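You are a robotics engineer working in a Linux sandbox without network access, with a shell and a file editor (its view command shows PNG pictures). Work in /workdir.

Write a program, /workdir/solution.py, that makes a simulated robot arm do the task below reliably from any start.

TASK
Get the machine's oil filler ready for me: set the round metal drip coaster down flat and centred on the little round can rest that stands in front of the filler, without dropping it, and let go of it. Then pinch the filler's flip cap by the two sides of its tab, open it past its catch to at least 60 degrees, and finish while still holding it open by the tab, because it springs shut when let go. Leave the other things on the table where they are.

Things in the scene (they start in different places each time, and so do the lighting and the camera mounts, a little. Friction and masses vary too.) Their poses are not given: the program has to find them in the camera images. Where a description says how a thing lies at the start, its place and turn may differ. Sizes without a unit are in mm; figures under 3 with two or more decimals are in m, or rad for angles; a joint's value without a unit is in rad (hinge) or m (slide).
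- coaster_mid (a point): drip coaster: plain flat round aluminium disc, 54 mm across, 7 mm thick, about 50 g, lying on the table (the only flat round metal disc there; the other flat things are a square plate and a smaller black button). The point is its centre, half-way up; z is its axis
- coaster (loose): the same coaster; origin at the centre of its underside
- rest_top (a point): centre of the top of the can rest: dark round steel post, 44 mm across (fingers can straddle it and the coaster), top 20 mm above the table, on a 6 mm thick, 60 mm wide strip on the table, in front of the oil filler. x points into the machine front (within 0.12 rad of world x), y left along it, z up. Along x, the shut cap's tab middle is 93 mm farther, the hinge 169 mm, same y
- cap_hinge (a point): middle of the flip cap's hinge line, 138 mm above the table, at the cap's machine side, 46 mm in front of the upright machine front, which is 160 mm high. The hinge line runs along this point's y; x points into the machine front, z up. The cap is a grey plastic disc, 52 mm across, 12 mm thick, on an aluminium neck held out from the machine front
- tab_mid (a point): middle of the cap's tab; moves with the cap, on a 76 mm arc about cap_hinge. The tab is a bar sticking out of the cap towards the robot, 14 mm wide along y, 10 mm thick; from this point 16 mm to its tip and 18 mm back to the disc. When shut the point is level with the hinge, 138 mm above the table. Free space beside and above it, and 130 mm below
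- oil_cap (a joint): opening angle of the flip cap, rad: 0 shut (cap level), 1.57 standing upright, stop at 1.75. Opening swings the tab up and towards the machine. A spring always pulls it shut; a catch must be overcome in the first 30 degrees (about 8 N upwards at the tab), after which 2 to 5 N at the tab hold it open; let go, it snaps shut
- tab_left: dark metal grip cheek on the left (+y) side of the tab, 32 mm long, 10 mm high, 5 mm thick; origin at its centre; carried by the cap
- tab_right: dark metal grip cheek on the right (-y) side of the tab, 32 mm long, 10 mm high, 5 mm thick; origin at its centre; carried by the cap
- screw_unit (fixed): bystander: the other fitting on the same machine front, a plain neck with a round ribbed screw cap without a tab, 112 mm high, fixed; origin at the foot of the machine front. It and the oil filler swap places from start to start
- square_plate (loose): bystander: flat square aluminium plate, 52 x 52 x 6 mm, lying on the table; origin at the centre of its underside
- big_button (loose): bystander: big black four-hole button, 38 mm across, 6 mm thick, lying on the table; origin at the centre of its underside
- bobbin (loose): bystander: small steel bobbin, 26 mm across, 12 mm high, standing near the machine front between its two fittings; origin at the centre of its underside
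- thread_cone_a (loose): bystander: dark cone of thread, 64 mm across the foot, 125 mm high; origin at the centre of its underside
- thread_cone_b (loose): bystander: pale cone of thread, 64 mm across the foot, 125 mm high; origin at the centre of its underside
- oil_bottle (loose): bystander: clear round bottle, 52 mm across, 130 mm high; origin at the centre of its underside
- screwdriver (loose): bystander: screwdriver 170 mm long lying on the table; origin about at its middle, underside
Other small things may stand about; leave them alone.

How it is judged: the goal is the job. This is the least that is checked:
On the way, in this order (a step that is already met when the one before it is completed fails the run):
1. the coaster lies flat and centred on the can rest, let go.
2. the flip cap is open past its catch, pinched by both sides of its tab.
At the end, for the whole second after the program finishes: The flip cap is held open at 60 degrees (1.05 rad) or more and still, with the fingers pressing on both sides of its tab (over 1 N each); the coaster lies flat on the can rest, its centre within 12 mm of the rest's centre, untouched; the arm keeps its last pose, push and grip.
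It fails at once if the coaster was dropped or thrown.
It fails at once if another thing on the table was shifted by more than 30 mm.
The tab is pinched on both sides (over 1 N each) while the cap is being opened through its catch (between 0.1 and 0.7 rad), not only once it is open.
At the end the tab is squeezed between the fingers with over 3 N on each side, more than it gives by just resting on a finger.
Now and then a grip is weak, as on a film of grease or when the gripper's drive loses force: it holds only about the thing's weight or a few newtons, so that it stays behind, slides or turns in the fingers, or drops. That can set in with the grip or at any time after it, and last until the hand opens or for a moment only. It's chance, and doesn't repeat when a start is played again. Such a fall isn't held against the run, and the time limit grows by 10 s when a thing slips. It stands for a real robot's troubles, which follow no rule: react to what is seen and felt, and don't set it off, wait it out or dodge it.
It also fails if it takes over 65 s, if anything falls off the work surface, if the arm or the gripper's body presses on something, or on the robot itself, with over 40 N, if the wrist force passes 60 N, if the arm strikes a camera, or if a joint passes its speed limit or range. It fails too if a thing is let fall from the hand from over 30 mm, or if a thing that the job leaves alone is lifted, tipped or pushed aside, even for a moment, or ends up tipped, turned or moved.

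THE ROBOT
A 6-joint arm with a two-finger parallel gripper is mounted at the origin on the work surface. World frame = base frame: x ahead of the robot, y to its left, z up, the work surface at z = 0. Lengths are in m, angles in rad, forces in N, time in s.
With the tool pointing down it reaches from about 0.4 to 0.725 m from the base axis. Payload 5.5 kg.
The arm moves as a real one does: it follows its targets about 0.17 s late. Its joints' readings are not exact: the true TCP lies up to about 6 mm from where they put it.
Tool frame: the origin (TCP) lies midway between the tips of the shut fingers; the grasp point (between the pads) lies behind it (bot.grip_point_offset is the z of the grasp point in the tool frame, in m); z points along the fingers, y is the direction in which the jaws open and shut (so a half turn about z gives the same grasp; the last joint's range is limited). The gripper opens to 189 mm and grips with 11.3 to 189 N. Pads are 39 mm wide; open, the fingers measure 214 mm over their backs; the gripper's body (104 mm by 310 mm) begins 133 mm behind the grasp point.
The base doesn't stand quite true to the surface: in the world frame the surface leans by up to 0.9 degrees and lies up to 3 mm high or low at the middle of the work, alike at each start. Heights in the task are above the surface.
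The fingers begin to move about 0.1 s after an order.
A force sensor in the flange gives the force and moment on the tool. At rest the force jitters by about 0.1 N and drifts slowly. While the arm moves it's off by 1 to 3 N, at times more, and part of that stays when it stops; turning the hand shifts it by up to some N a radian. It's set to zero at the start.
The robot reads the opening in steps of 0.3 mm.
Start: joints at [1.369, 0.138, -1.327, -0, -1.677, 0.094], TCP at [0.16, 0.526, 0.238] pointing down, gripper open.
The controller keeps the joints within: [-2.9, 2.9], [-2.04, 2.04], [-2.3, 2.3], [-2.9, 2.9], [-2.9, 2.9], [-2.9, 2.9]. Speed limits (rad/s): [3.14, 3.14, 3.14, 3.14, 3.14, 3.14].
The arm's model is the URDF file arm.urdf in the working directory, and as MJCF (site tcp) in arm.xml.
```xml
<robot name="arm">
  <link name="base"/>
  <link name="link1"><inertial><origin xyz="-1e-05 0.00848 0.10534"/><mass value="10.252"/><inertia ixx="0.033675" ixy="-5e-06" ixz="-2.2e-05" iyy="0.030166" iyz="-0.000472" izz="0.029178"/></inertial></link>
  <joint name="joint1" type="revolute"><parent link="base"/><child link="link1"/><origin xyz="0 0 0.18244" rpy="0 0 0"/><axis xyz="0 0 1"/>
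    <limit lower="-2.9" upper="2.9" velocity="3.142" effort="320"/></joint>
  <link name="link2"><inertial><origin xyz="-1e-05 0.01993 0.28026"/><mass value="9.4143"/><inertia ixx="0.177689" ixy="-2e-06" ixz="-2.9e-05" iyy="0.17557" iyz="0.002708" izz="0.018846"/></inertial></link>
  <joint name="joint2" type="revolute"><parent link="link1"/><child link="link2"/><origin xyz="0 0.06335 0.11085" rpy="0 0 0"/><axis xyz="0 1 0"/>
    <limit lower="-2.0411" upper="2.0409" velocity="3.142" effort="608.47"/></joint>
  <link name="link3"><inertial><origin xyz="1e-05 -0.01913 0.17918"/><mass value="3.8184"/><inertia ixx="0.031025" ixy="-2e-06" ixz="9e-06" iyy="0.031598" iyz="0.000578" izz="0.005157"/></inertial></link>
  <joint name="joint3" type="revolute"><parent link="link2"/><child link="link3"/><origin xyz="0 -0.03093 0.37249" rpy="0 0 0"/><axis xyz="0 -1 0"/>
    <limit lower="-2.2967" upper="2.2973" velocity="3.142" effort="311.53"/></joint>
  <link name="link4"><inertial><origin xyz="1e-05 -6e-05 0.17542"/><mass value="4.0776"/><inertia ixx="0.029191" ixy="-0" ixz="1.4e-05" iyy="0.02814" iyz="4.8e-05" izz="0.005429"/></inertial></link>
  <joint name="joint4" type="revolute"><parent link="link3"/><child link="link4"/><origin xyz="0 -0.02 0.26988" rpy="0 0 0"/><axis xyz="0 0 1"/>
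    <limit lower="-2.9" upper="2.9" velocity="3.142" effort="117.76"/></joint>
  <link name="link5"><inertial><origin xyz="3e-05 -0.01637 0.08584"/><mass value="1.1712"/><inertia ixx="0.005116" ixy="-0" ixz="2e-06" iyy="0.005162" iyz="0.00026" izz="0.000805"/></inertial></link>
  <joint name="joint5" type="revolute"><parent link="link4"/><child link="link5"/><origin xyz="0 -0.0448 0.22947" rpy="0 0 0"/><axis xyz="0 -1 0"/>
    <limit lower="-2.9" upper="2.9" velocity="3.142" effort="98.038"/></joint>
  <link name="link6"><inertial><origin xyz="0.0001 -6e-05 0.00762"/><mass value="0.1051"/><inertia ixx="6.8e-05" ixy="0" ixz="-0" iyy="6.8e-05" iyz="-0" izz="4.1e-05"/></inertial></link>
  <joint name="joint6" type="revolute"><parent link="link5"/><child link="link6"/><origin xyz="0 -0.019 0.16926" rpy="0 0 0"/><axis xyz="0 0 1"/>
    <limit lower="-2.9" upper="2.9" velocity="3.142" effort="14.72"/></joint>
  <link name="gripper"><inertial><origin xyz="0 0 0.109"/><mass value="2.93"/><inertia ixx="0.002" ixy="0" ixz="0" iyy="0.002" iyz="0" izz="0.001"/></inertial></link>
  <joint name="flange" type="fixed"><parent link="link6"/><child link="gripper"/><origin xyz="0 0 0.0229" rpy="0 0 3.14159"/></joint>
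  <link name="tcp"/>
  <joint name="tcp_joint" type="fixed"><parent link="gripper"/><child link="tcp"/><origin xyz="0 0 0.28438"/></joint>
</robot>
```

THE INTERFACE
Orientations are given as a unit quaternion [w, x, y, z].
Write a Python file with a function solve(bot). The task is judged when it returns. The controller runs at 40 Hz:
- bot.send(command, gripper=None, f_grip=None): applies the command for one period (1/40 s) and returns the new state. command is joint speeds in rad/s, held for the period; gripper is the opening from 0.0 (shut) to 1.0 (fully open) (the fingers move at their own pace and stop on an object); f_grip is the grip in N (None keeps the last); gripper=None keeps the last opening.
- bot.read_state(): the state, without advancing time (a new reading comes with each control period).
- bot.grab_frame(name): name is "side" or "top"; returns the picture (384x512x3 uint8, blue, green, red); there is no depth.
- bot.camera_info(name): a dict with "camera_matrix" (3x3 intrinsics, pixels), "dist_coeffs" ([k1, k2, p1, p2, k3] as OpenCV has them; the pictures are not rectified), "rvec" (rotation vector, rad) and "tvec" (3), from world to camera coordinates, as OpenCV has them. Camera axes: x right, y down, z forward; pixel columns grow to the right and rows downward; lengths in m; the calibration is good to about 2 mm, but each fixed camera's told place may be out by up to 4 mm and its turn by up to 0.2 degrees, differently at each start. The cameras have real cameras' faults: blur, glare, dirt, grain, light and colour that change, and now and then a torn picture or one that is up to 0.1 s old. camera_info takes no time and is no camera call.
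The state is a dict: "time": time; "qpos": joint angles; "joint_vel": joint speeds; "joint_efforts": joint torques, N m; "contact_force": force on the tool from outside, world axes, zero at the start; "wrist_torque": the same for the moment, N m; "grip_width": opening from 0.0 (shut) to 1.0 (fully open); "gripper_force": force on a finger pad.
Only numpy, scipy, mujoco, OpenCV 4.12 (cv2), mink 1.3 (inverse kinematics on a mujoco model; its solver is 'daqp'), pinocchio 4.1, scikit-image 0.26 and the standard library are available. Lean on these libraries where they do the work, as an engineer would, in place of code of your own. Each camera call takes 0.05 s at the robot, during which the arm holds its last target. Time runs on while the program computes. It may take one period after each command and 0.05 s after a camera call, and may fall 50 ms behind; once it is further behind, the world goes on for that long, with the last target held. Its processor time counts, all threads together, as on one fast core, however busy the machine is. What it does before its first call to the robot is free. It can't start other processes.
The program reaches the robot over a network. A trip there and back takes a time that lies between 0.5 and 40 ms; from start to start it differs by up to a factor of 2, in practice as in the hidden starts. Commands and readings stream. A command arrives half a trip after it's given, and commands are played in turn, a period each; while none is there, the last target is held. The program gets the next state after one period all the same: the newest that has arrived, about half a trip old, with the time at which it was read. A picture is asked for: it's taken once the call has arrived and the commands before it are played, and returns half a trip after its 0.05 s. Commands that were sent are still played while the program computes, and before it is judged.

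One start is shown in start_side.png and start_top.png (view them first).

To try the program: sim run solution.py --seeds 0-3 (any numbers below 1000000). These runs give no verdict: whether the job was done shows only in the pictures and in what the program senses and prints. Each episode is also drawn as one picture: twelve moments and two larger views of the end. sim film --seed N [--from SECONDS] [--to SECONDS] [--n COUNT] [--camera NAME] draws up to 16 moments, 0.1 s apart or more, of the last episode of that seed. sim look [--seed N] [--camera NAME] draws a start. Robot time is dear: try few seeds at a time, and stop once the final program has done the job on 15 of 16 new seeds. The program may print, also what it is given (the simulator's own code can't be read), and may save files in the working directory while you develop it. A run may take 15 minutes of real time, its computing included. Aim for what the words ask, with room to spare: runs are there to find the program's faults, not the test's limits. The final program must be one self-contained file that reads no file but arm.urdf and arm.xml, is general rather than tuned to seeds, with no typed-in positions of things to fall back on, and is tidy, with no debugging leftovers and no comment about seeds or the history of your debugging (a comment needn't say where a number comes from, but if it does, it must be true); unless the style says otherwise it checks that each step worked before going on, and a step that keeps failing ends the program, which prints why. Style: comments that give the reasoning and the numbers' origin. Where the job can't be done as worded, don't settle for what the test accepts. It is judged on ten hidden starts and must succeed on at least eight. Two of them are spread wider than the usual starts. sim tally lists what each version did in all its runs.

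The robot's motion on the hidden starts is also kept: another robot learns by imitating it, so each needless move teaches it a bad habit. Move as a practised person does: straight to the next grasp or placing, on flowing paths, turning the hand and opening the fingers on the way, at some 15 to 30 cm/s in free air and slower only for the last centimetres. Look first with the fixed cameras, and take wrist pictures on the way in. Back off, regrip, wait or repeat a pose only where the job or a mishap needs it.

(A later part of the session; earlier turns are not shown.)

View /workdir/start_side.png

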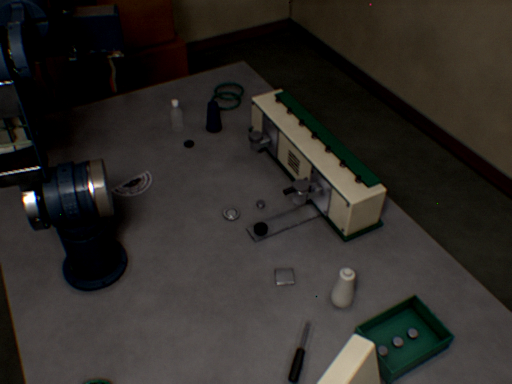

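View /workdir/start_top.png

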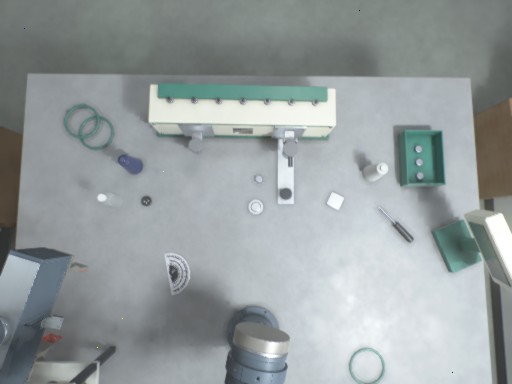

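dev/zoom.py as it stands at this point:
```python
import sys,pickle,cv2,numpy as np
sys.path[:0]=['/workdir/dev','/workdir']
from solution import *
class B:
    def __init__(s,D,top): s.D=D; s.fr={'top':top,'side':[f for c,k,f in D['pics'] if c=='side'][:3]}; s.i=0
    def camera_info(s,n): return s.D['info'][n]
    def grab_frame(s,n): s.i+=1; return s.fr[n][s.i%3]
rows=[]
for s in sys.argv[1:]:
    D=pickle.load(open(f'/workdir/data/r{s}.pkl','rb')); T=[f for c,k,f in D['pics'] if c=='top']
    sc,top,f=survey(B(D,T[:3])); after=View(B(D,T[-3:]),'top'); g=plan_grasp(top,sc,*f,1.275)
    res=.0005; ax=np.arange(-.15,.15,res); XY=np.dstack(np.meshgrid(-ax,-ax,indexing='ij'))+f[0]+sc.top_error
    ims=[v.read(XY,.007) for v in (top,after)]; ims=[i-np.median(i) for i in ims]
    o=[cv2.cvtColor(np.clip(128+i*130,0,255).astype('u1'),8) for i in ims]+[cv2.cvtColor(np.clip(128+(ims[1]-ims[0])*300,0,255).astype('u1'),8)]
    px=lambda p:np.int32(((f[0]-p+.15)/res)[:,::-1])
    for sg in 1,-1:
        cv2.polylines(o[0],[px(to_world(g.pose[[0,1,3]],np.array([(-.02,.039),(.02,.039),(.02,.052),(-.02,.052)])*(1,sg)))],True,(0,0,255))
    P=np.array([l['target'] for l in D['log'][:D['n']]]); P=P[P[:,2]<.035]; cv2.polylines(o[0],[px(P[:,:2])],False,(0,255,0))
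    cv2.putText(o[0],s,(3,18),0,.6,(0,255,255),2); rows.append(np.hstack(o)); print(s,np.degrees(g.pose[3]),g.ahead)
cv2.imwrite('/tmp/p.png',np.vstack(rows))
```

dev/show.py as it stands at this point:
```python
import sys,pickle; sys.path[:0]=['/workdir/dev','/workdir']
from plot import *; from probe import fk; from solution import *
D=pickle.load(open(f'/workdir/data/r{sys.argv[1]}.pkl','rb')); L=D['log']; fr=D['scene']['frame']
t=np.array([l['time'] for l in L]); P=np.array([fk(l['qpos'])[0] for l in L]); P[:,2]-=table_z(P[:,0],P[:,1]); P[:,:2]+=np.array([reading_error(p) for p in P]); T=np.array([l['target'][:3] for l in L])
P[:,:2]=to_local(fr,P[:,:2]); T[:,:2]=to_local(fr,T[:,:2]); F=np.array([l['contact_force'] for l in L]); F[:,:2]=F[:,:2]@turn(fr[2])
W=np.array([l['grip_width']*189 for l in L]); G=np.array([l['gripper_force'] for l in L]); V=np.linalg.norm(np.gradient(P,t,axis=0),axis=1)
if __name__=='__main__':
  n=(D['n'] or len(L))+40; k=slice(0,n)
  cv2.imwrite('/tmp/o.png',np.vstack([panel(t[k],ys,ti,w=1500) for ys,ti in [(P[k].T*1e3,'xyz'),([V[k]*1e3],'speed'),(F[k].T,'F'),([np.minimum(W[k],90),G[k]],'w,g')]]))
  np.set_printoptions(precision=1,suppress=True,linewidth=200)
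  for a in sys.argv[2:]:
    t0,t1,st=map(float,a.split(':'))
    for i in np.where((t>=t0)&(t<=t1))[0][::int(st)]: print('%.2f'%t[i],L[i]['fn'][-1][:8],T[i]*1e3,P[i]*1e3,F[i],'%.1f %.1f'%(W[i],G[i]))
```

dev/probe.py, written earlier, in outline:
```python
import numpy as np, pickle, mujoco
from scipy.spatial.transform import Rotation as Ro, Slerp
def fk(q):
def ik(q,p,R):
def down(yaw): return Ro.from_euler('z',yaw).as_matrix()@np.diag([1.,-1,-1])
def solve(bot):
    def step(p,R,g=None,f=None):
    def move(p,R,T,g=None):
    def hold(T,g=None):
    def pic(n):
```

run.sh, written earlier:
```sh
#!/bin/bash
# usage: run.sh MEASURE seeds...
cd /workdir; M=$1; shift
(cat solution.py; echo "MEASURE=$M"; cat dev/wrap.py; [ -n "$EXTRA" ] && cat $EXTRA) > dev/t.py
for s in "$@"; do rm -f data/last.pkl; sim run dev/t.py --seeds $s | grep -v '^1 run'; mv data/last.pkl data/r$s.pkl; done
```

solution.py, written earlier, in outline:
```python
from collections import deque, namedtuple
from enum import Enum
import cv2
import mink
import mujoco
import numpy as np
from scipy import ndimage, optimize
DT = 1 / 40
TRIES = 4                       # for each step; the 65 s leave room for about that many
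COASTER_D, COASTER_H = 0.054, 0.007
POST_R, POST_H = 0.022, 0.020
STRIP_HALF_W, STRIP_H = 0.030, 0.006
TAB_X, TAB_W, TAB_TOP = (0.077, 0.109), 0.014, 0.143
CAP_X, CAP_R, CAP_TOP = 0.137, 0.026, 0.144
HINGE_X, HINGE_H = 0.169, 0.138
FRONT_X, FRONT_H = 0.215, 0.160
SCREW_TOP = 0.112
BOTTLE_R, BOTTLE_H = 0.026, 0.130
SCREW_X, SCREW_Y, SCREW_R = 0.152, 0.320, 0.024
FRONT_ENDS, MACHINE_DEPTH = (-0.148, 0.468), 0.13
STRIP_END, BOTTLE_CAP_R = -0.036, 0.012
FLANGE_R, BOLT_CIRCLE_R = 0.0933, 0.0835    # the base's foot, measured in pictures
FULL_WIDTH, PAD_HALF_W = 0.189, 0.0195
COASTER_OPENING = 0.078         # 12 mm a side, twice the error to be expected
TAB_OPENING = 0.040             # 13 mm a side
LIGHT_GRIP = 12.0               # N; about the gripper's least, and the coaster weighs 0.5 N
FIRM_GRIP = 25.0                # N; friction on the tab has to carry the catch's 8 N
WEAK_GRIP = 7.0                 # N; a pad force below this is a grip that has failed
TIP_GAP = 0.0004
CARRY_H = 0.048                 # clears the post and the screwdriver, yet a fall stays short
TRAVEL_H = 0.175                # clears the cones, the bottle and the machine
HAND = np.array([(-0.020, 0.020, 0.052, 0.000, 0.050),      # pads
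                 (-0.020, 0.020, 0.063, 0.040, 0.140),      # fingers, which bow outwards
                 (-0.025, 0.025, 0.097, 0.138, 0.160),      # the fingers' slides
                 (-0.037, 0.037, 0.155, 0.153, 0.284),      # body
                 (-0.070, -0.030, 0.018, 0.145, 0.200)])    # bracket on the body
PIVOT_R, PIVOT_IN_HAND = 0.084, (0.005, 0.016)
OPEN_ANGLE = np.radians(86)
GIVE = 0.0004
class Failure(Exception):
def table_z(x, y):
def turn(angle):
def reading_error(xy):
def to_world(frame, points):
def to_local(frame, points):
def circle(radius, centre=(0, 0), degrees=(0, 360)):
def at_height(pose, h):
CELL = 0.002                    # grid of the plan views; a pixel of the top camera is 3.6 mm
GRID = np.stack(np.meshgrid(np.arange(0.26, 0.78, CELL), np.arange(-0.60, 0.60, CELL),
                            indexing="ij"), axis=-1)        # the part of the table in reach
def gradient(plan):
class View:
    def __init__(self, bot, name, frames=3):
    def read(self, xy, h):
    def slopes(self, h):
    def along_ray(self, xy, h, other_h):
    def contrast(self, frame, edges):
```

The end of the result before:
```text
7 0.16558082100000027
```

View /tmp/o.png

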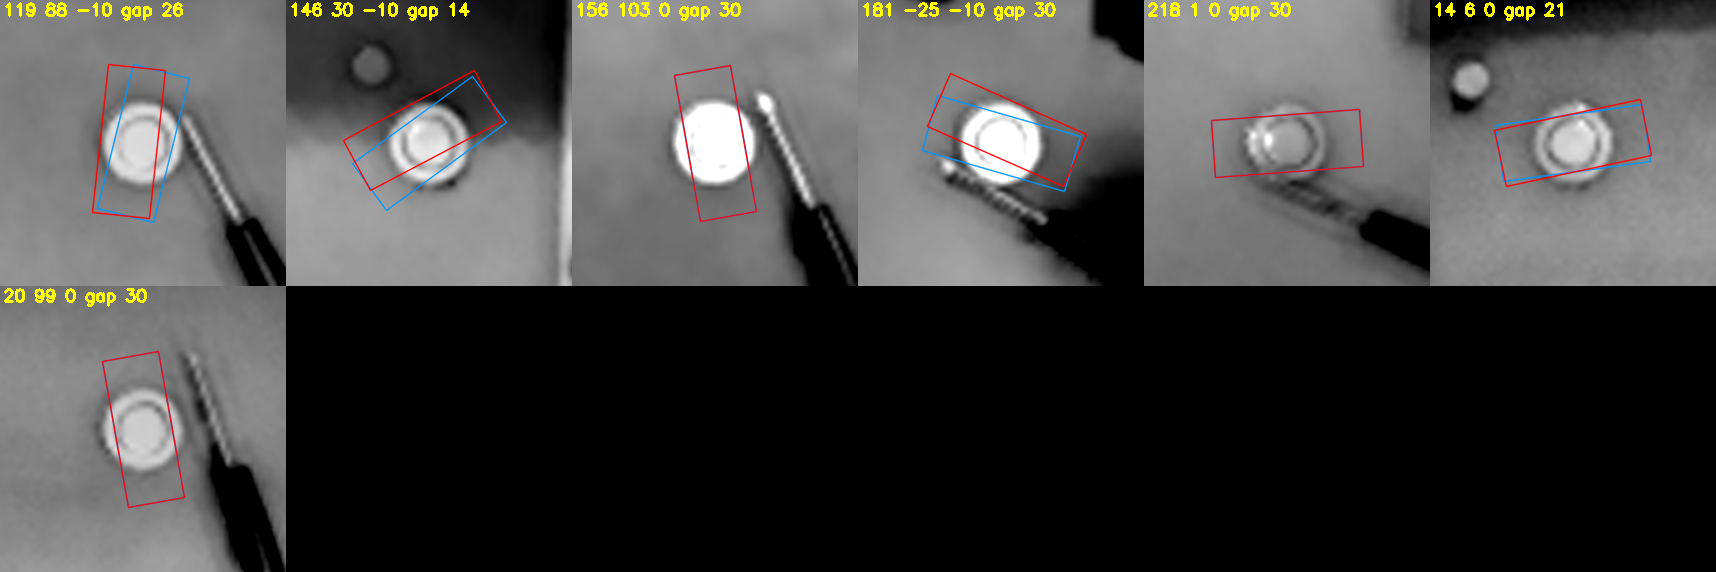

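```bash
cd /workdir && cat dev/inject.py; dev/run.sh 1 181 199; python dev/sum.py 181 199; sim tally | tail -3
```

```text
_send=_Spy.send
def _faulty(s,c,g=None,f=None):
    fr=sys._getframe(1); names=[]; loc={}
    while fr: names.append(fr.f_code.co_name); loc={**fr.f_locals,**loc}; fr=fr.f_back
    st=s.__dict__.setdefault('inj',dict(drop=0,tab=0,hold=0))
    if 'carry_coaster' in names and not st['drop'] and DROP_AT and np.linalg.norm(loc['arm'].pose[:2]-loc['scene'].frame[:2])<DROP_AT: st.update(drop=1,hold=3,g=.33)
    if 'swing_cap' in names and st['tab']<len(TAB_AT) and loc.get('angle',0)>TAB_AT[st['tab']]: st.update(tab=st['tab']+1,hold=3,g=.1)
    if st['hold']>0:
        st['hold']-=1; g=st['g'] if st['hold'] else 0.
    return _send(s,c,g,f)
_Spy.send=_faulty
seed 181: ran (19.29 s, 0.2 s of it while the program computed)
  peaks (forces smoothed over 0.04 s; joint_speed as a share of its limit): {'wrist_N': 13.66, 'joint_speed': 0.47}
  printed:
    The coaster is on the rest and the cap is held open.
seed 181 drawn, picture: /workdir/pics/film_63_181.png
seed 199: ran (17.41 s, 0.07 s of it while the program computed)
  peaks (forces smoothed over 0.04 s; joint_speed as a share of its limit): {'wrist_N': 11.99, 'joint_speed': 0.33}
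  printed:
    The coaster is on the rest and the cap is held open.
seed 199 drawn, picture: /workdir/pics/film_64_199.png
 181 T 14.8 {'grip_': 4, 'carry': 7, 'reach': 5, 'pinch': 4, 'swing': 16} pinch 21 y -0.5 Fy 1 end [158.5  -0.3 206. ] F [-7.4  6.6 -9.2] w 14.0 g 25 coaster [0.5 2.2] toperr [-1.9  1.5]
 199 T 11.9 {'grip_': 4, 'carry': 7, 'reach': 5, 'pinch': 3, 'swing': 13} pinch 21 y 0.2 Fy 0 end [157.8   0.6 205.8] F [-6.4  1.8 -8.7] w 14.0 g 25 coaster [-0.7 -0.4] toperr [3.3 0.9]
version 15, dev/t.py: 3 runs, on seeds 119,159,181; peak wrist force 16 N, highest fall 0 mm, largest shift of a thing to be left alone 5 mm
version 16, dev/t.py: 2 runs, on seeds 181,199; peak wrist force 14 N, highest fall 0 mm, largest shift of a thing to be left alone 7 mm
The program as it stands hasn't run.
```

```bash
cd /workdir && python dev/zoom.py 181 199; python dev/show.py 181 5.5:8.2:2
```

View /tmp/p.png

```text
181 -24.000000000000004 -0.01
199 -4.0 0
5.50 place_co [  34.7 -721.7    0.4] [  35.2 -722.1    2.5] [ 0.6  3.1 -0.2] 78.0 0.0
5.55 place_co [  34.7 -721.7    0.4] [  35.2 -722.     1.9] [ 0.2  2.7 -0.1] 78.0 0.0
5.60 place_co [  34.7 -721.7    0.4] [  35.2 -722.     1.5] [0.3 2.6 0.6] 78.0 0.0
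5.65 place_co [  34.7 -721.7    0.4] [  35.1 -722.     1.3] [ 0.1  2.2 -0.1] 78.0 0.0
5.70 place_co [  34.7 -721.7    0.4] [  35.1 -722.     1.2] [-0.2  2.4  0.8] 78.0 0.0
5.75 place_co [  34.7 -721.7    0.4] [  35.1 -722.     1.1] [-0.2  2.4  0.7] 71.4 0.0
5.80 place_co [  34.7 -721.7    0.4] [  35.1 -722.     1.1] [0.2 2.7 0.6] 59.4 0.0
5.85 place_co [  34.7 -721.7    0.4] [  35.1 -722.     1. ] [0.9 2.6 1.6] 53.5 12.0
5.90 place_co [  34.7 -721.7    0.4] [  35.1 -722.     1. ] [0.2 2.9 1.5] 53.5 12.0
5.95 place_co [  34.7 -721.7    1.4] [  35.1 -722.     1. ] [0.3 3.  1.7] 53.5 12.0
6.00 place_co [  34.7 -721.7    3.4] [  35.1 -722.     1. ] [0.3 2.8 1.8] 53.5 12.0
6.05 place_co [  34.7 -721.7    6.8] [  35.1 -722.     1. ] [0.5 2.8 2.1] 53.5 12.0
6.10 place_co [  34.7 -721.7   11.8] [  35.1 -722.     1. ] [0.7 2.6 1.7] 53.5 12.0
6.15 place_co [  34.7 -721.1   18.2] [  34.1 -721.2    1. ] [ 0.9  1.9 -1.4] 53.5 12.0
6.20 place_co [  34.6 -718.9   25.9] [  32.  -719.3    2.2] [-0.   3.2 -4.6] 53.5 12.0
6.25 place_co [  34.4 -714.    34. ] [  30.7 -718.2    6.2] [ 0.3  3.8 -4.3] 53.5 12.0
6.30 place_co [  34.1 -705.6   40.9] [  30.3 -717.8   13. ] [-0.9  1.1 -3.3] 53.5 12.0
6.35 place_co [  33.7 -694.5   45.4] [  30.5 -716.1   21.1] [-2.8  1.  -3.9] 53.5 12.0
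6.40 place_co [  33.3 -682.3   47.5] [  32.7 -713.1   31. ] [ 0.  -0.4  1.7] 53.5 12.0
6.45 place_co [  32.9 -669.8   48. ] [  35.2 -707.7   39.9] [ 1.  -1.3  3.4] 53.5 12.0
6.50 place_co [  32.4 -657.3   48. ] [  36.1 -698.8   45.4] [1.4 0.6 2.2] 53.5 12.0
6.55 place_co [  32.  -644.8   48. ] [  35.9 -687.8   48.6] [0.4 0.9 0.8] 53.5 12.0
6.60 place_co [  31.5 -632.3   48. ] [  34.7 -675.3   50.2] [0.5 1.3 0.8] 53.5 12.0
6.65 place_co [  31.1 -619.8   48. ] [  33.6 -662.5   51. ] [-0.2  2.5 -0.2] 53.5 12.0
6.70 place_co [  30.6 -607.3   48. ] [  33.2 -650.2   51.5] [ 0.7  2.7 -0.2] 53.5 12.0
6.75 place_co [  30.2 -594.8   48. ] [  32.9 -637.7   51.7] [ 0.4  1.9 -0.8] 53.5 12.0
6.80 place_co [  29.7 -582.3   48. ] [  32.6 -625.2   51.8] [-0.1  2.9 -0.8] 53.5 12.0
6.85 place_co [  29.3 -569.8   48. ] [  32.2 -612.7   51.9] [-0.3  2.8 -0.8] 53.5 12.0
6.90 place_co [  28.8 -557.4   48. ] [  31.8 -600.2   51.9] [ 0.3  2.7 -0.5] 53.5 12.0
6.95 place_co [  28.4 -544.9   48. ] [  31.5 -587.6   51.9] [ 0.7  1.7 -0.5] 53.5 12.0
7.00 place_co [  27.9 -532.4   48. ] [  31.1 -575.1   51.9] [ 0.2  2.3 -0.5] 53.5 12.0
7.05 place_co [  27.5 -519.9   48. ] [  30.7 -562.6   51.9] [ 0.5  2.3 -0.4] 53.5 12.0
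7.10 place_co [  27.  -507.4   48. ] [  30.3 -550.    51.9] [ 0.7  2.2 -0. ] 53.5 12.0
7.15 place_co [  26.6 -494.9   48. ] [  30.  -537.5   51.9] [1.  3.2 0.7] 53.5 12.0
7.20 place_co [  26.1 -482.4   48. ] [  29.6 -524.9   51.9] [0.1 3.  0.7] 53.5 12.0
7.25 place_co [  25.7 -469.9   48. ] [  29.2 -512.4   51.9] [0.1 3.3 0.1] 53.5 12.0
7.30 place_co [  25.3 -457.4   48. ] [  28.8 -499.8   51.9] [-0.2  2.4 -0.5] 53.5 12.0
7.35 place_co [  24.8 -444.9   48. ] [  28.4 -487.3   51.9] [-0.2  3.2 -0.4] 53.5 12.0
7.40 place_co [  24.4 -432.4   48. ] [  28.  -474.7   51.9] [-0.7  2.8  0.5] 53.5 12.0
7.45 place_co [  23.9 -419.9   48. ] [  27.7 -462.2   51.9] [-0.6  2.6 -0.1] 53.5 12.0
7.50 place_co [  23.5 -407.5   48. ] [  27.3 -449.6   51.9] [-0.2  2.4 -1.1] 53.5 12.0
7.55 place_co [  23. -395.   48.] [  26.9 -437.1   51.8] [ 0.   2.6 -0. ] 53.5 12.0
7.60 place_co [  22.6 -382.5   48. ] [  26.5 -424.5   51.8] [ 1.   2.2 -1.1] 53.5 12.0
7.65 place_co [  22.1 -370.    48. ] [  26.1 -412.    51.8] [ 0.3  2.4 -1. ] 53.5 12.0
7.70 place_co [  21.7 -357.5   48. ] [  25.8 -399.4   51.8] [0.1 2.1 0.1] 53.5 12.0
7.75 place_co [  21.2 -345.    48. ] [  25.5 -386.9   51.8] [-0.8  2.2 -0.1] 53.5 12.0
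7.80 place_co [  20.8 -332.5   48. ] [  25.2 -374.4   51.8] [-0.7  2.7 -1.4] 53.5 12.0
7.85 place_co [  20.3 -320.    48. ] [  24.9 -361.8   51.8] [-0.1  2.7 -1.3] 53.5 12.0
7.90 place_co [  19.9 -307.5   48. ] [  24.7 -349.3   51.8] [-1.   2.3 -1.7] 53.5 12.0
7.95 place_co [  19.4 -295.    48. ] [  24.4 -336.7   51.8] [ 0.   2.4 -0.8] 53.5 12.0
8.00 place_co [  19.  -282.5   48. ] [  24.2 -324.1   51.8] [ 0.2  1.4 -1.2] 53.5 12.0
8.05 place_co [  18.5 -270.    48. ] [  23.9 -311.6   51.8] [ 1.  3. -0.] 53.5 12.0
8.10 place_co [  18.1 -257.5   48. ] [  23.6 -299.    51.7] [-0.2  2.3 -0.3] 53.5 12.0
8.15 place_co [  17.6 -245.1   48. ] [  23.2 -286.4   51.7] [-0.3  2.  -1.2] 53.5 12.0
8.20 place_co [  17.2 -232.6   48. ] [  22.8 -273.8   51.7] [ 0.4  1.2 -0.4] 53.5 12.0
```

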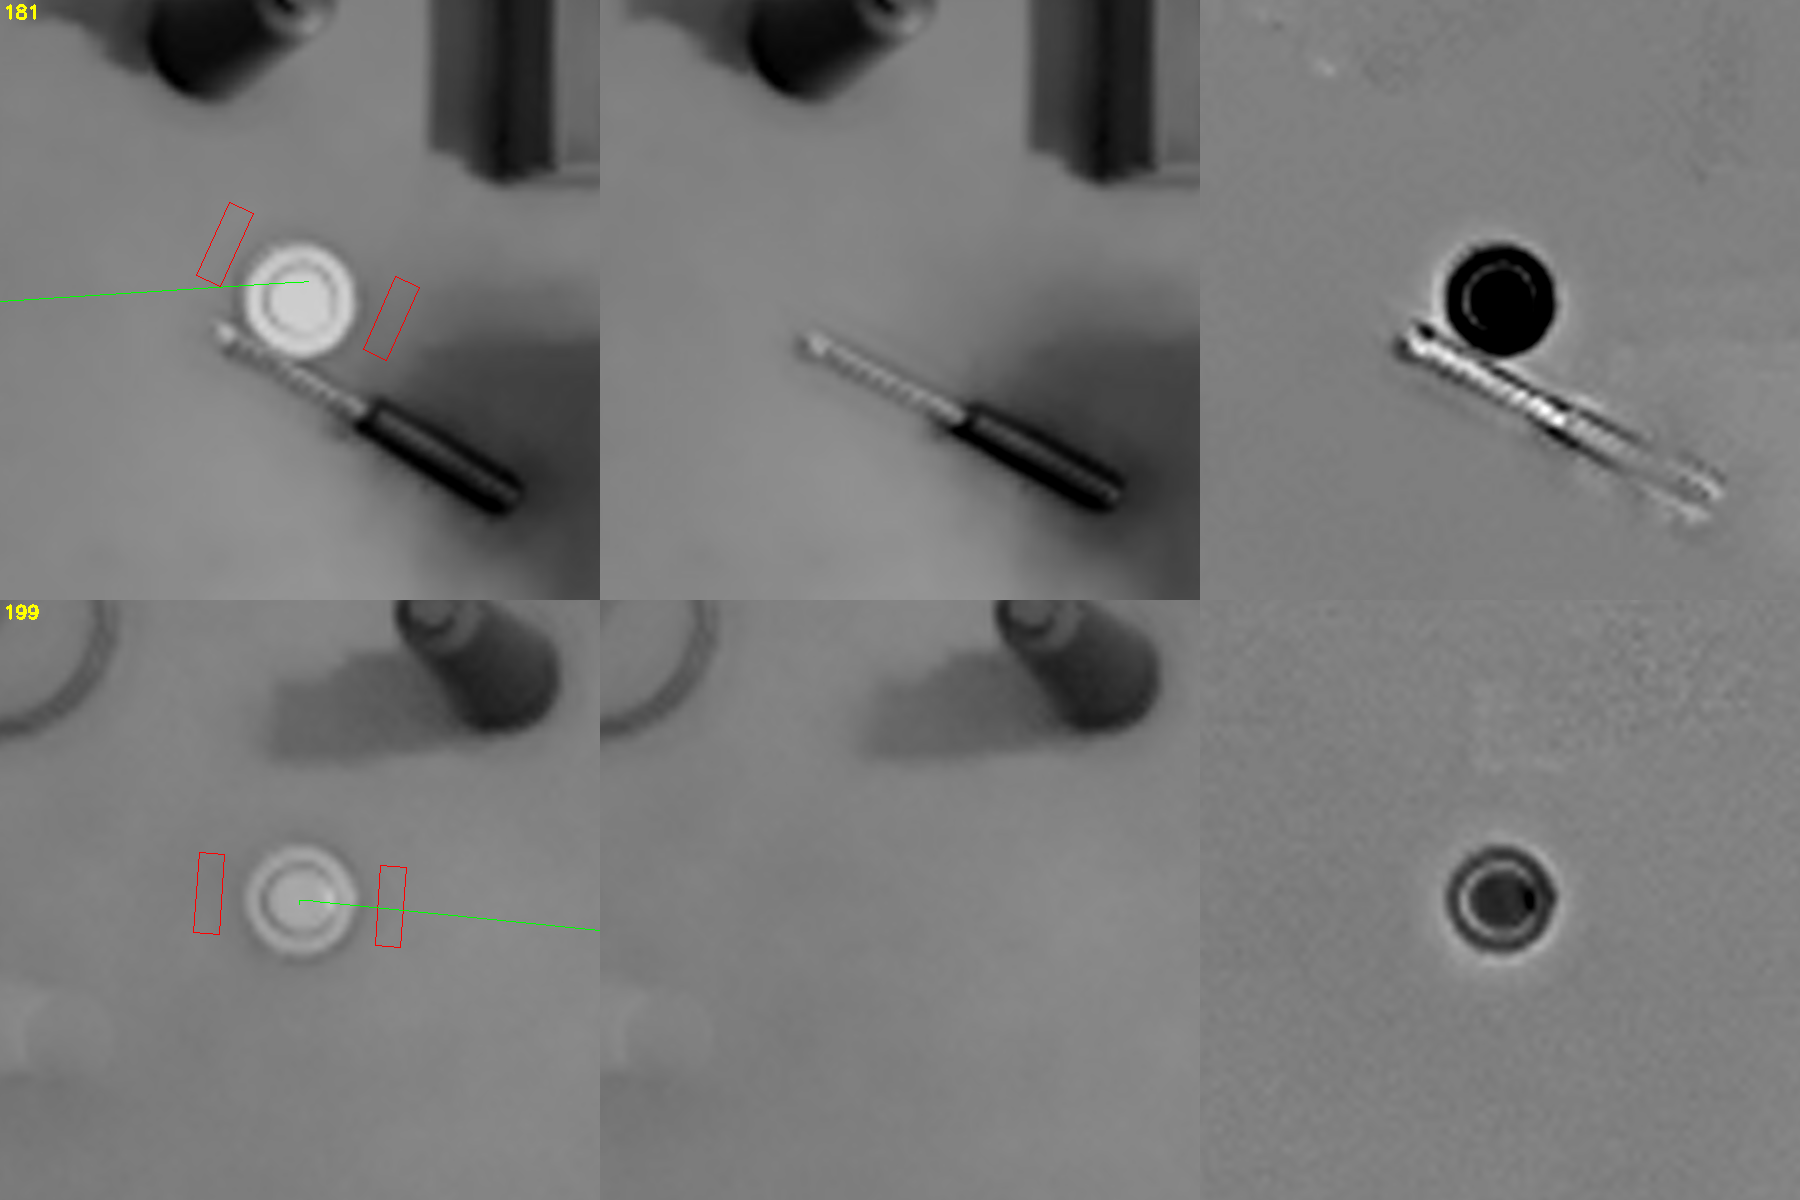

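```bash
cd /workdir && cat > dev/lift.py <<'E'
import sys,pickle,glob,os; sys.path[:0]=['/workdir/dev','/workdir']
from probe import fk; from solution import *
np.set_printoptions(precision=1,suppress=True,linewidth=220)
for s in sys.argv[1:]:
    D=pickle.load(open(f'data/r{s}.pkl','rb')); L=D['log']
    i0=[i for i,l in enumerate(L) if 'carry_coaster' in l['fn']][0]
    P=np.array([fk(l['qpos'])[0] for l in L[i0:i0+60]]); r=np.hypot(P[0,0],P[0,1]); u=P[0,:2]/r; d=(P-P[0])*1e3
    k=[np.argmax(d[:,2]>h) for h in (1,3,7,12,20)]
    print(s,'r %.2f'%r,'out',d[k,:2]@u,'left',d[k,:2]@(-u[1],u[0]),k)
    if s==sys.argv[1]:
        q=L[0]['qpos']+np.cumsum([l['cmd'] for l in L],0)*DT
        for i in range(i0-30,i0+30): print(i-i0,(q[i]-L[i0]['qpos'])[[1,2,4]]*1e3,(L[i]['qpos']-L[i0]['qpos'])[[1,2,4]]*1e3,L[i]['joint_efforts'][[1,2,4]],(fk(L[i]['qpos'])[0]-P[0])[:2]@u*1e3//.1/10,(fk(L[i]['qpos'])[0]-P[0])[2]*1e3//.1/10)
E
python dev/lift.py 181 199 119 159 3 133 197 166 19 20 9 143 187 15 13 16
```

```text
181 r 0.65 out [-4.1 -5.8 -6.1 -6.7 -7.4] left [-0.3 -0.5 -0.5 -0.   0.9] [np.int64(11), np.int64(13), np.int64(14), np.int64(16), np.int64(17)]
-30 [-3.  4. -8.] [-15.3  17.5 -29.1] [-52.3  21.5   3.6] 1.2 18.3
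-29 [-2.3  3.1 -6.4] [-13.4  15.  -25.1] [-52.3  21.4   3.6] 1.1 15.8
-28 [-1.7  2.4 -5. ] [-11.7  12.9 -21.6] [-52.3  21.3   3.6] 0.9 13.7
-27 [-1.1  1.7 -3.9] [-10.1  10.9 -18.5] [-52.2  21.2   3.6] 0.8 11.7
-26 [-0.7  1.1 -2.8] [ -8.7   9.3 -15.7] [-52.   21.1   3.6] 0.7 10.0
-25 [-0.2  0.6 -1.8] [ -7.4   7.8 -13.3] [-51.9  20.9   3.6] 0.6 8.5
-24 [ 0.1  0.1 -1. ] [ -6.3   6.5 -11.1] [-51.7  20.8   3.6] 0.5 7.1
-23 [ 0.4 -0.2 -0.4] [-5.2  5.4 -9.2] [-51.5  20.7   3.7] 0.4 5.9
-22 [ 0.6 -0.5  0.1] [-4.3  4.4 -7.5] [-51.4  20.6   3.7] 0.4 4.9
-21 [ 0.6 -0.5  0.1] [-3.6  3.5 -6. ] [-51.4  20.5   3.6] 0.3 3.9
-20 [ 0.6 -0.5  0.1] [-2.9  2.8 -4.7] [-51.4  20.5   3.6] 0.3 3.1
-19 [ 0.6 -0.5  0.1] [-2.3  2.1 -3.6] [-51.6  20.6   3.6] 0.2 2.4
-18 [ 0.6 -0.5  0.1] [-1.8  1.6 -2.7] [-51.6  20.6   3.6] 0.2 1.9
-17 [ 0.6 -0.5  0.1] [-1.4  1.2 -2.1] [-51.4  20.5   3.6] 0.1 1.4
-16 [ 0.6 -0.5  0.1] [-1.1  0.9 -1.6] [-51.1  20.4   3.6] 0.1 1.1
-15 [ 0.6 -0.5  0.1] [-0.8  0.7 -1.2] [-50.9  20.3   3.7] 0.1 0.8
-14 [ 0.6 -0.5  0.1] [-0.6  0.5 -0.9] [-50.7  20.2   3.7] 0.0 0.6
-13 [ 0.6 -0.5  0.1] [-0.5  0.4 -0.6] [-50.5  20.1   3.7] 0.0 0.5
-12 [ 0.6 -0.5  0.1] [-0.4  0.3 -0.5] [-50.4  20.    3.7] 0.0 0.3
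-11 [ 0.6 -0.5  0.1] [-0.3  0.2 -0.3] [-50.3  19.9   3.7] 0.0 0.3
-10 [ 0.6 -0.5  0.1] [-0.2  0.2 -0.3] [-50.2  19.9   3.7] 0.0 0.2
-9 [ 0.6 -0.5  0.1] [-0.2  0.1 -0.2] [-50.1  19.9   3.7] 0.0 0.1
-8 [ 0.6 -0.5  0.1] [-0.1  0.1 -0.1] [-50.1  19.8   3.7] 0.0 0.1
-7 [ 0.6 -0.5  0.1] [-0.1  0.  -0.1] [-50.1  19.8   3.7] 0.0 0.0
-6 [ 0.6 -0.5  0.1] [-0.1  0.  -0. ] [-50.1  19.8   3.7] 0.0 0.0
-5 [ 0.6 -0.5  0.1] [-0.1  0.  -0. ] [-50.1  19.8   3.7] 0.0 0.0
-4 [ 0.6 -0.5  0.1] [-0. -0. -0.] [-50.1  19.7   3.7] -0.1 0.0
-3 [ 0.6 -0.5  0.1] [-0. -0. -0.] [-49.6  19.6   3.8] -0.1 0.0
-2 [ 0.6 -0.5  0.1] [-0. -0. -0.] [-49.5  19.5   3.8] -0.1 0.0
-1 [ 0.6 -0.5  0.1] [-0. -0. -0.] [-49.4  19.5   3.8] -0.1 0.0
0 [ 0.2 -0.  -0.7] [0. 0. 0.] [-49.3  19.4   3.8] 0.0 0.0
1 [-0.2  0.5 -1.7] [-0. -0. -0.] [-49.4  19.5   3.8] -0.1 -0.1
2 [-0.9  1.4 -3.2] [-0. -0. -0.] [-50.7  20.2   3.5] -0.1 -0.1
3 [-1.8  2.5 -5.3] [-0. -0.  0.] [-53.1  21.5   2.9] -0.1 -0.1
4 [-3.   4.1 -8. ] [-0. -0. -0.] [-57.   23.7   1.9] -0.1 0.0
5 [ -4.5   6.  -11.5] [-0. -0. -0.] [-62.9  27.1   0.4] -0.1 -0.1
6 [ -6.3   8.4 -15.7] [-0. -0. -0.] [-71.1  31.9  -1.9] -0.1 -0.1
7 [ -8.4  11.1 -20.5] [-0. -0. -0.] [-81.9  38.4  -4.8] -0.1 -0.1
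8 [-11.1  13.8 -25.9] [ 0.  -0.  -0.7] [-95.7  46.9  -5.9] -0.4 -0.1
9 [-14.5  16.4 -31.8] [-0.  -0.  -2.6] [-107.3   57.3   -5.8] -1.3 0.0
10 [-18.8  18.3 -38. ] [-0.5 -0.  -5.8] [-112.    69.3   -5.1] -2.7 0.3
11 [-24.2  19.2 -44.4] [-1.6  0.2 -9.9] [-115.2   74.9   -4.4] -4.2 1.1
12 [-30.9  18.6 -50.5] [ -3.2   1.3 -14.7] [-116.6   74.7   -4. ] -5.3 2.7
13 [-39.2  15.8 -56.1] [ -5.7   3.  -19.7] [-116.5   72.9   -4.2] -5.9 5.1
14 [-49.   10.5 -60.5] [ -9.    5.  -24.9] [-115.9   70.3   -4.4] -6.2 8.2
15 [-60.    2.6 -63.6] [-13.3   6.8 -30.3] [-115.4   67.6   -4.6] -6.4 11.9
16 [-71.8  -7.6 -65.2] [-18.6   8.  -35.6] [-114.8   64.9   -4.6] -6.7 15.8
17 [-84.1 -19.6 -65.5] [-25.    8.1 -40.9] [-114.8   56.1   -4.3] -7.4 20.0
18 [-96.4 -32.8 -64.6] [-32.3   8.1 -46.1] [-119.7   30.9   -3.1] -7.9 24.7
19 [-108.4  -46.6  -62.8] [-40.8   7.6 -50.4] [-110.6   11.5   -3.4] -8.0 29.9
20 [-120.3  -60.9  -60.4] [-50.4   4.9 -53.4] [-101.5    7.2   -4.3] -8.6 34.8
21 [-131.8  -75.3  -57.5] [-60.7  -0.4 -55.5] [-98.6   7.3  -4.4] -10.1 38.8
22 [-143.1  -89.6  -54.5] [-71.3  -7.8 -57. ] [-97.6   8.7  -4. ] -12.6 41.9
23 [-154.4 -103.7  -51.7] [-82.3 -17.1 -57.7] [-97.2  10.2  -3.6] -15.8 44.3
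24 [-165.5 -117.6  -49. ] [-93.4 -27.8 -57.8] [-97.   11.5  -2.9] -19.5 46.1
25 [-176.6 -131.2  -46.3] [-104.5  -39.4  -57.9] [-96.7  12.4  -0.8] -23.8 47.5
26 [-187.5 -144.6  -43.8] [-115.7  -51.7  -57.9] [-96.4  13.4   1.7] -28.5 48.4
27 [-198.3 -157.8  -41.5] [-126.9  -64.5  -57.9] [-96.   14.3   4.3] -33.5 49.1
28 [-209.  -170.8  -39.2] [-138.1  -77.6  -57.4] [-95.5  15.4   5. ] -38.6 49.5
29 [-219.6 -183.6  -37. ] [-149.2  -90.9  -55.9] [-95.1  15.9   4.6] -43.3 49.9
199 r 0.71 out [-5.1 -5.7 -6.  -6.4 -7.3] left [-0.5 -0.7 -1.1 -2.5 -5.4] [np.int64(12), np.int64(13), np.int64(14), np.int64(16), np.int64(18)]
119 r 0.62 out [-4.9 -5.7 -6.  -6.4 -7.7] left [-0.4 -0.5 -0.5 -0.1  2.3] [np.int64(12), np.int64(13), np.int64(14), np.int64(16), np.int64(18)]
159 r 0.62 out [-4.1 -5.3 -6.2 -6.3 -7.1] left [-0.3 -0.5 -1.1 -1.7 -3.9] [np.int64(11), np.int64(12), np.int64(14), np.int64(15), np.int64(17)]
3 r 0.48 out [-4.4 -5.3 -5.5 -5.1 -4.2] left [-0.5 -0.8 -1.6 -2.3 -5.2] [np.int64(11), np.int64(12), np.int64(14), np.int64(15), np.int64(17)]
133 r 0.57 out [-4.2 -5.3 -5.8 -5.7 -5.6] left [-0.4 -0.6 -1.3 -2.  -4.7] [np.int64(11), np.int64(12), np.int64(14), np.int64(15), np.int64(17)]
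197 r 0.64 out [-4.1 -5.9 -6.2 -6.4 -7.5] left [-0.3 -0.5 -0.5 -0.5  0. ] [np.int64(11), np.int64(13), np.int64(14), np.int64(15), np.int64(17)]
166 r 0.55 out [-4.4 -5.4 -6.1 -6.1 -6.6] left [-0.4 -0.6 -0.6 -0.3  1.9] [np.int64(11), np.int64(12), np.int64(14), np.int64(15), np.int64(17)]
19 r 0.62 out [-4.2 -6.  -6.3 -6.6 -7.9] left [-0.3 -0.5 -0.5 -0.5  0.2] [np.int64(11), np.int64(13), np.int64(14), np.int64(15), np.int64(17)]
20 r 0.60 out [-4.2 -5.3 -6.1 -6.3 -7.2] left [-0.4 -0.4 -0.5 -0.4  1.2] [np.int64(11), np.int64(12), np.int64(14), np.int64(15), np.int64(17)]
9 r 0.72 out [-5.1 -5.8 -6.1 -6.7 -7.2] left [-0.4 -0.6 -0.9 -2.1 -4.5] [np.int64(12), np.int64(13), np.int64(14), np.int64(16), np.int64(18)]
143 r 0.53 out [-4.4 -5.4 -6.2 -6.4 -7.5] left [-0.4 -0.6 -1.1 -1.7 -3.6] [np.int64(11), np.int64(12), np.int64(14), np.int64(15), np.int64(17)]
187 r 0.64 out [-4.9 -5.8 -6.3 -7.3 -7.5] left [-0.7 -0.8 -0.9 -1.1 -1.2] [np.int64(12), np.int64(13), np.int64(14), np.int64(16), np.int64(18)]
15 r 0.48 out [-4.  -5.1 -5.8 -5.6 -5.4] left [-0.4 -0.7 -1.4 -2.  -6.4] [np.int64(11), np.int64(12), np.int64(14), np.int64(15), np.int64(18)]
13 r 0.52 out [-3.9 -5.1 -5.9 -6.  -6.7] left [-0.4 -0.6 -1.2 -2.6 -5.7] [np.int64(11), np.int64(12), np.int64(14), np.int64(16), np.int64(18)]
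16 r 0.49 out [-4.4 -5.4 -5.6 -5.4 -4.8] left [-0.5 -0.7 -1.6 -2.3 -5.1] [np.int64(11), np.int64(12), np.int64(14), np.int64(15), np.int64(17)]
```

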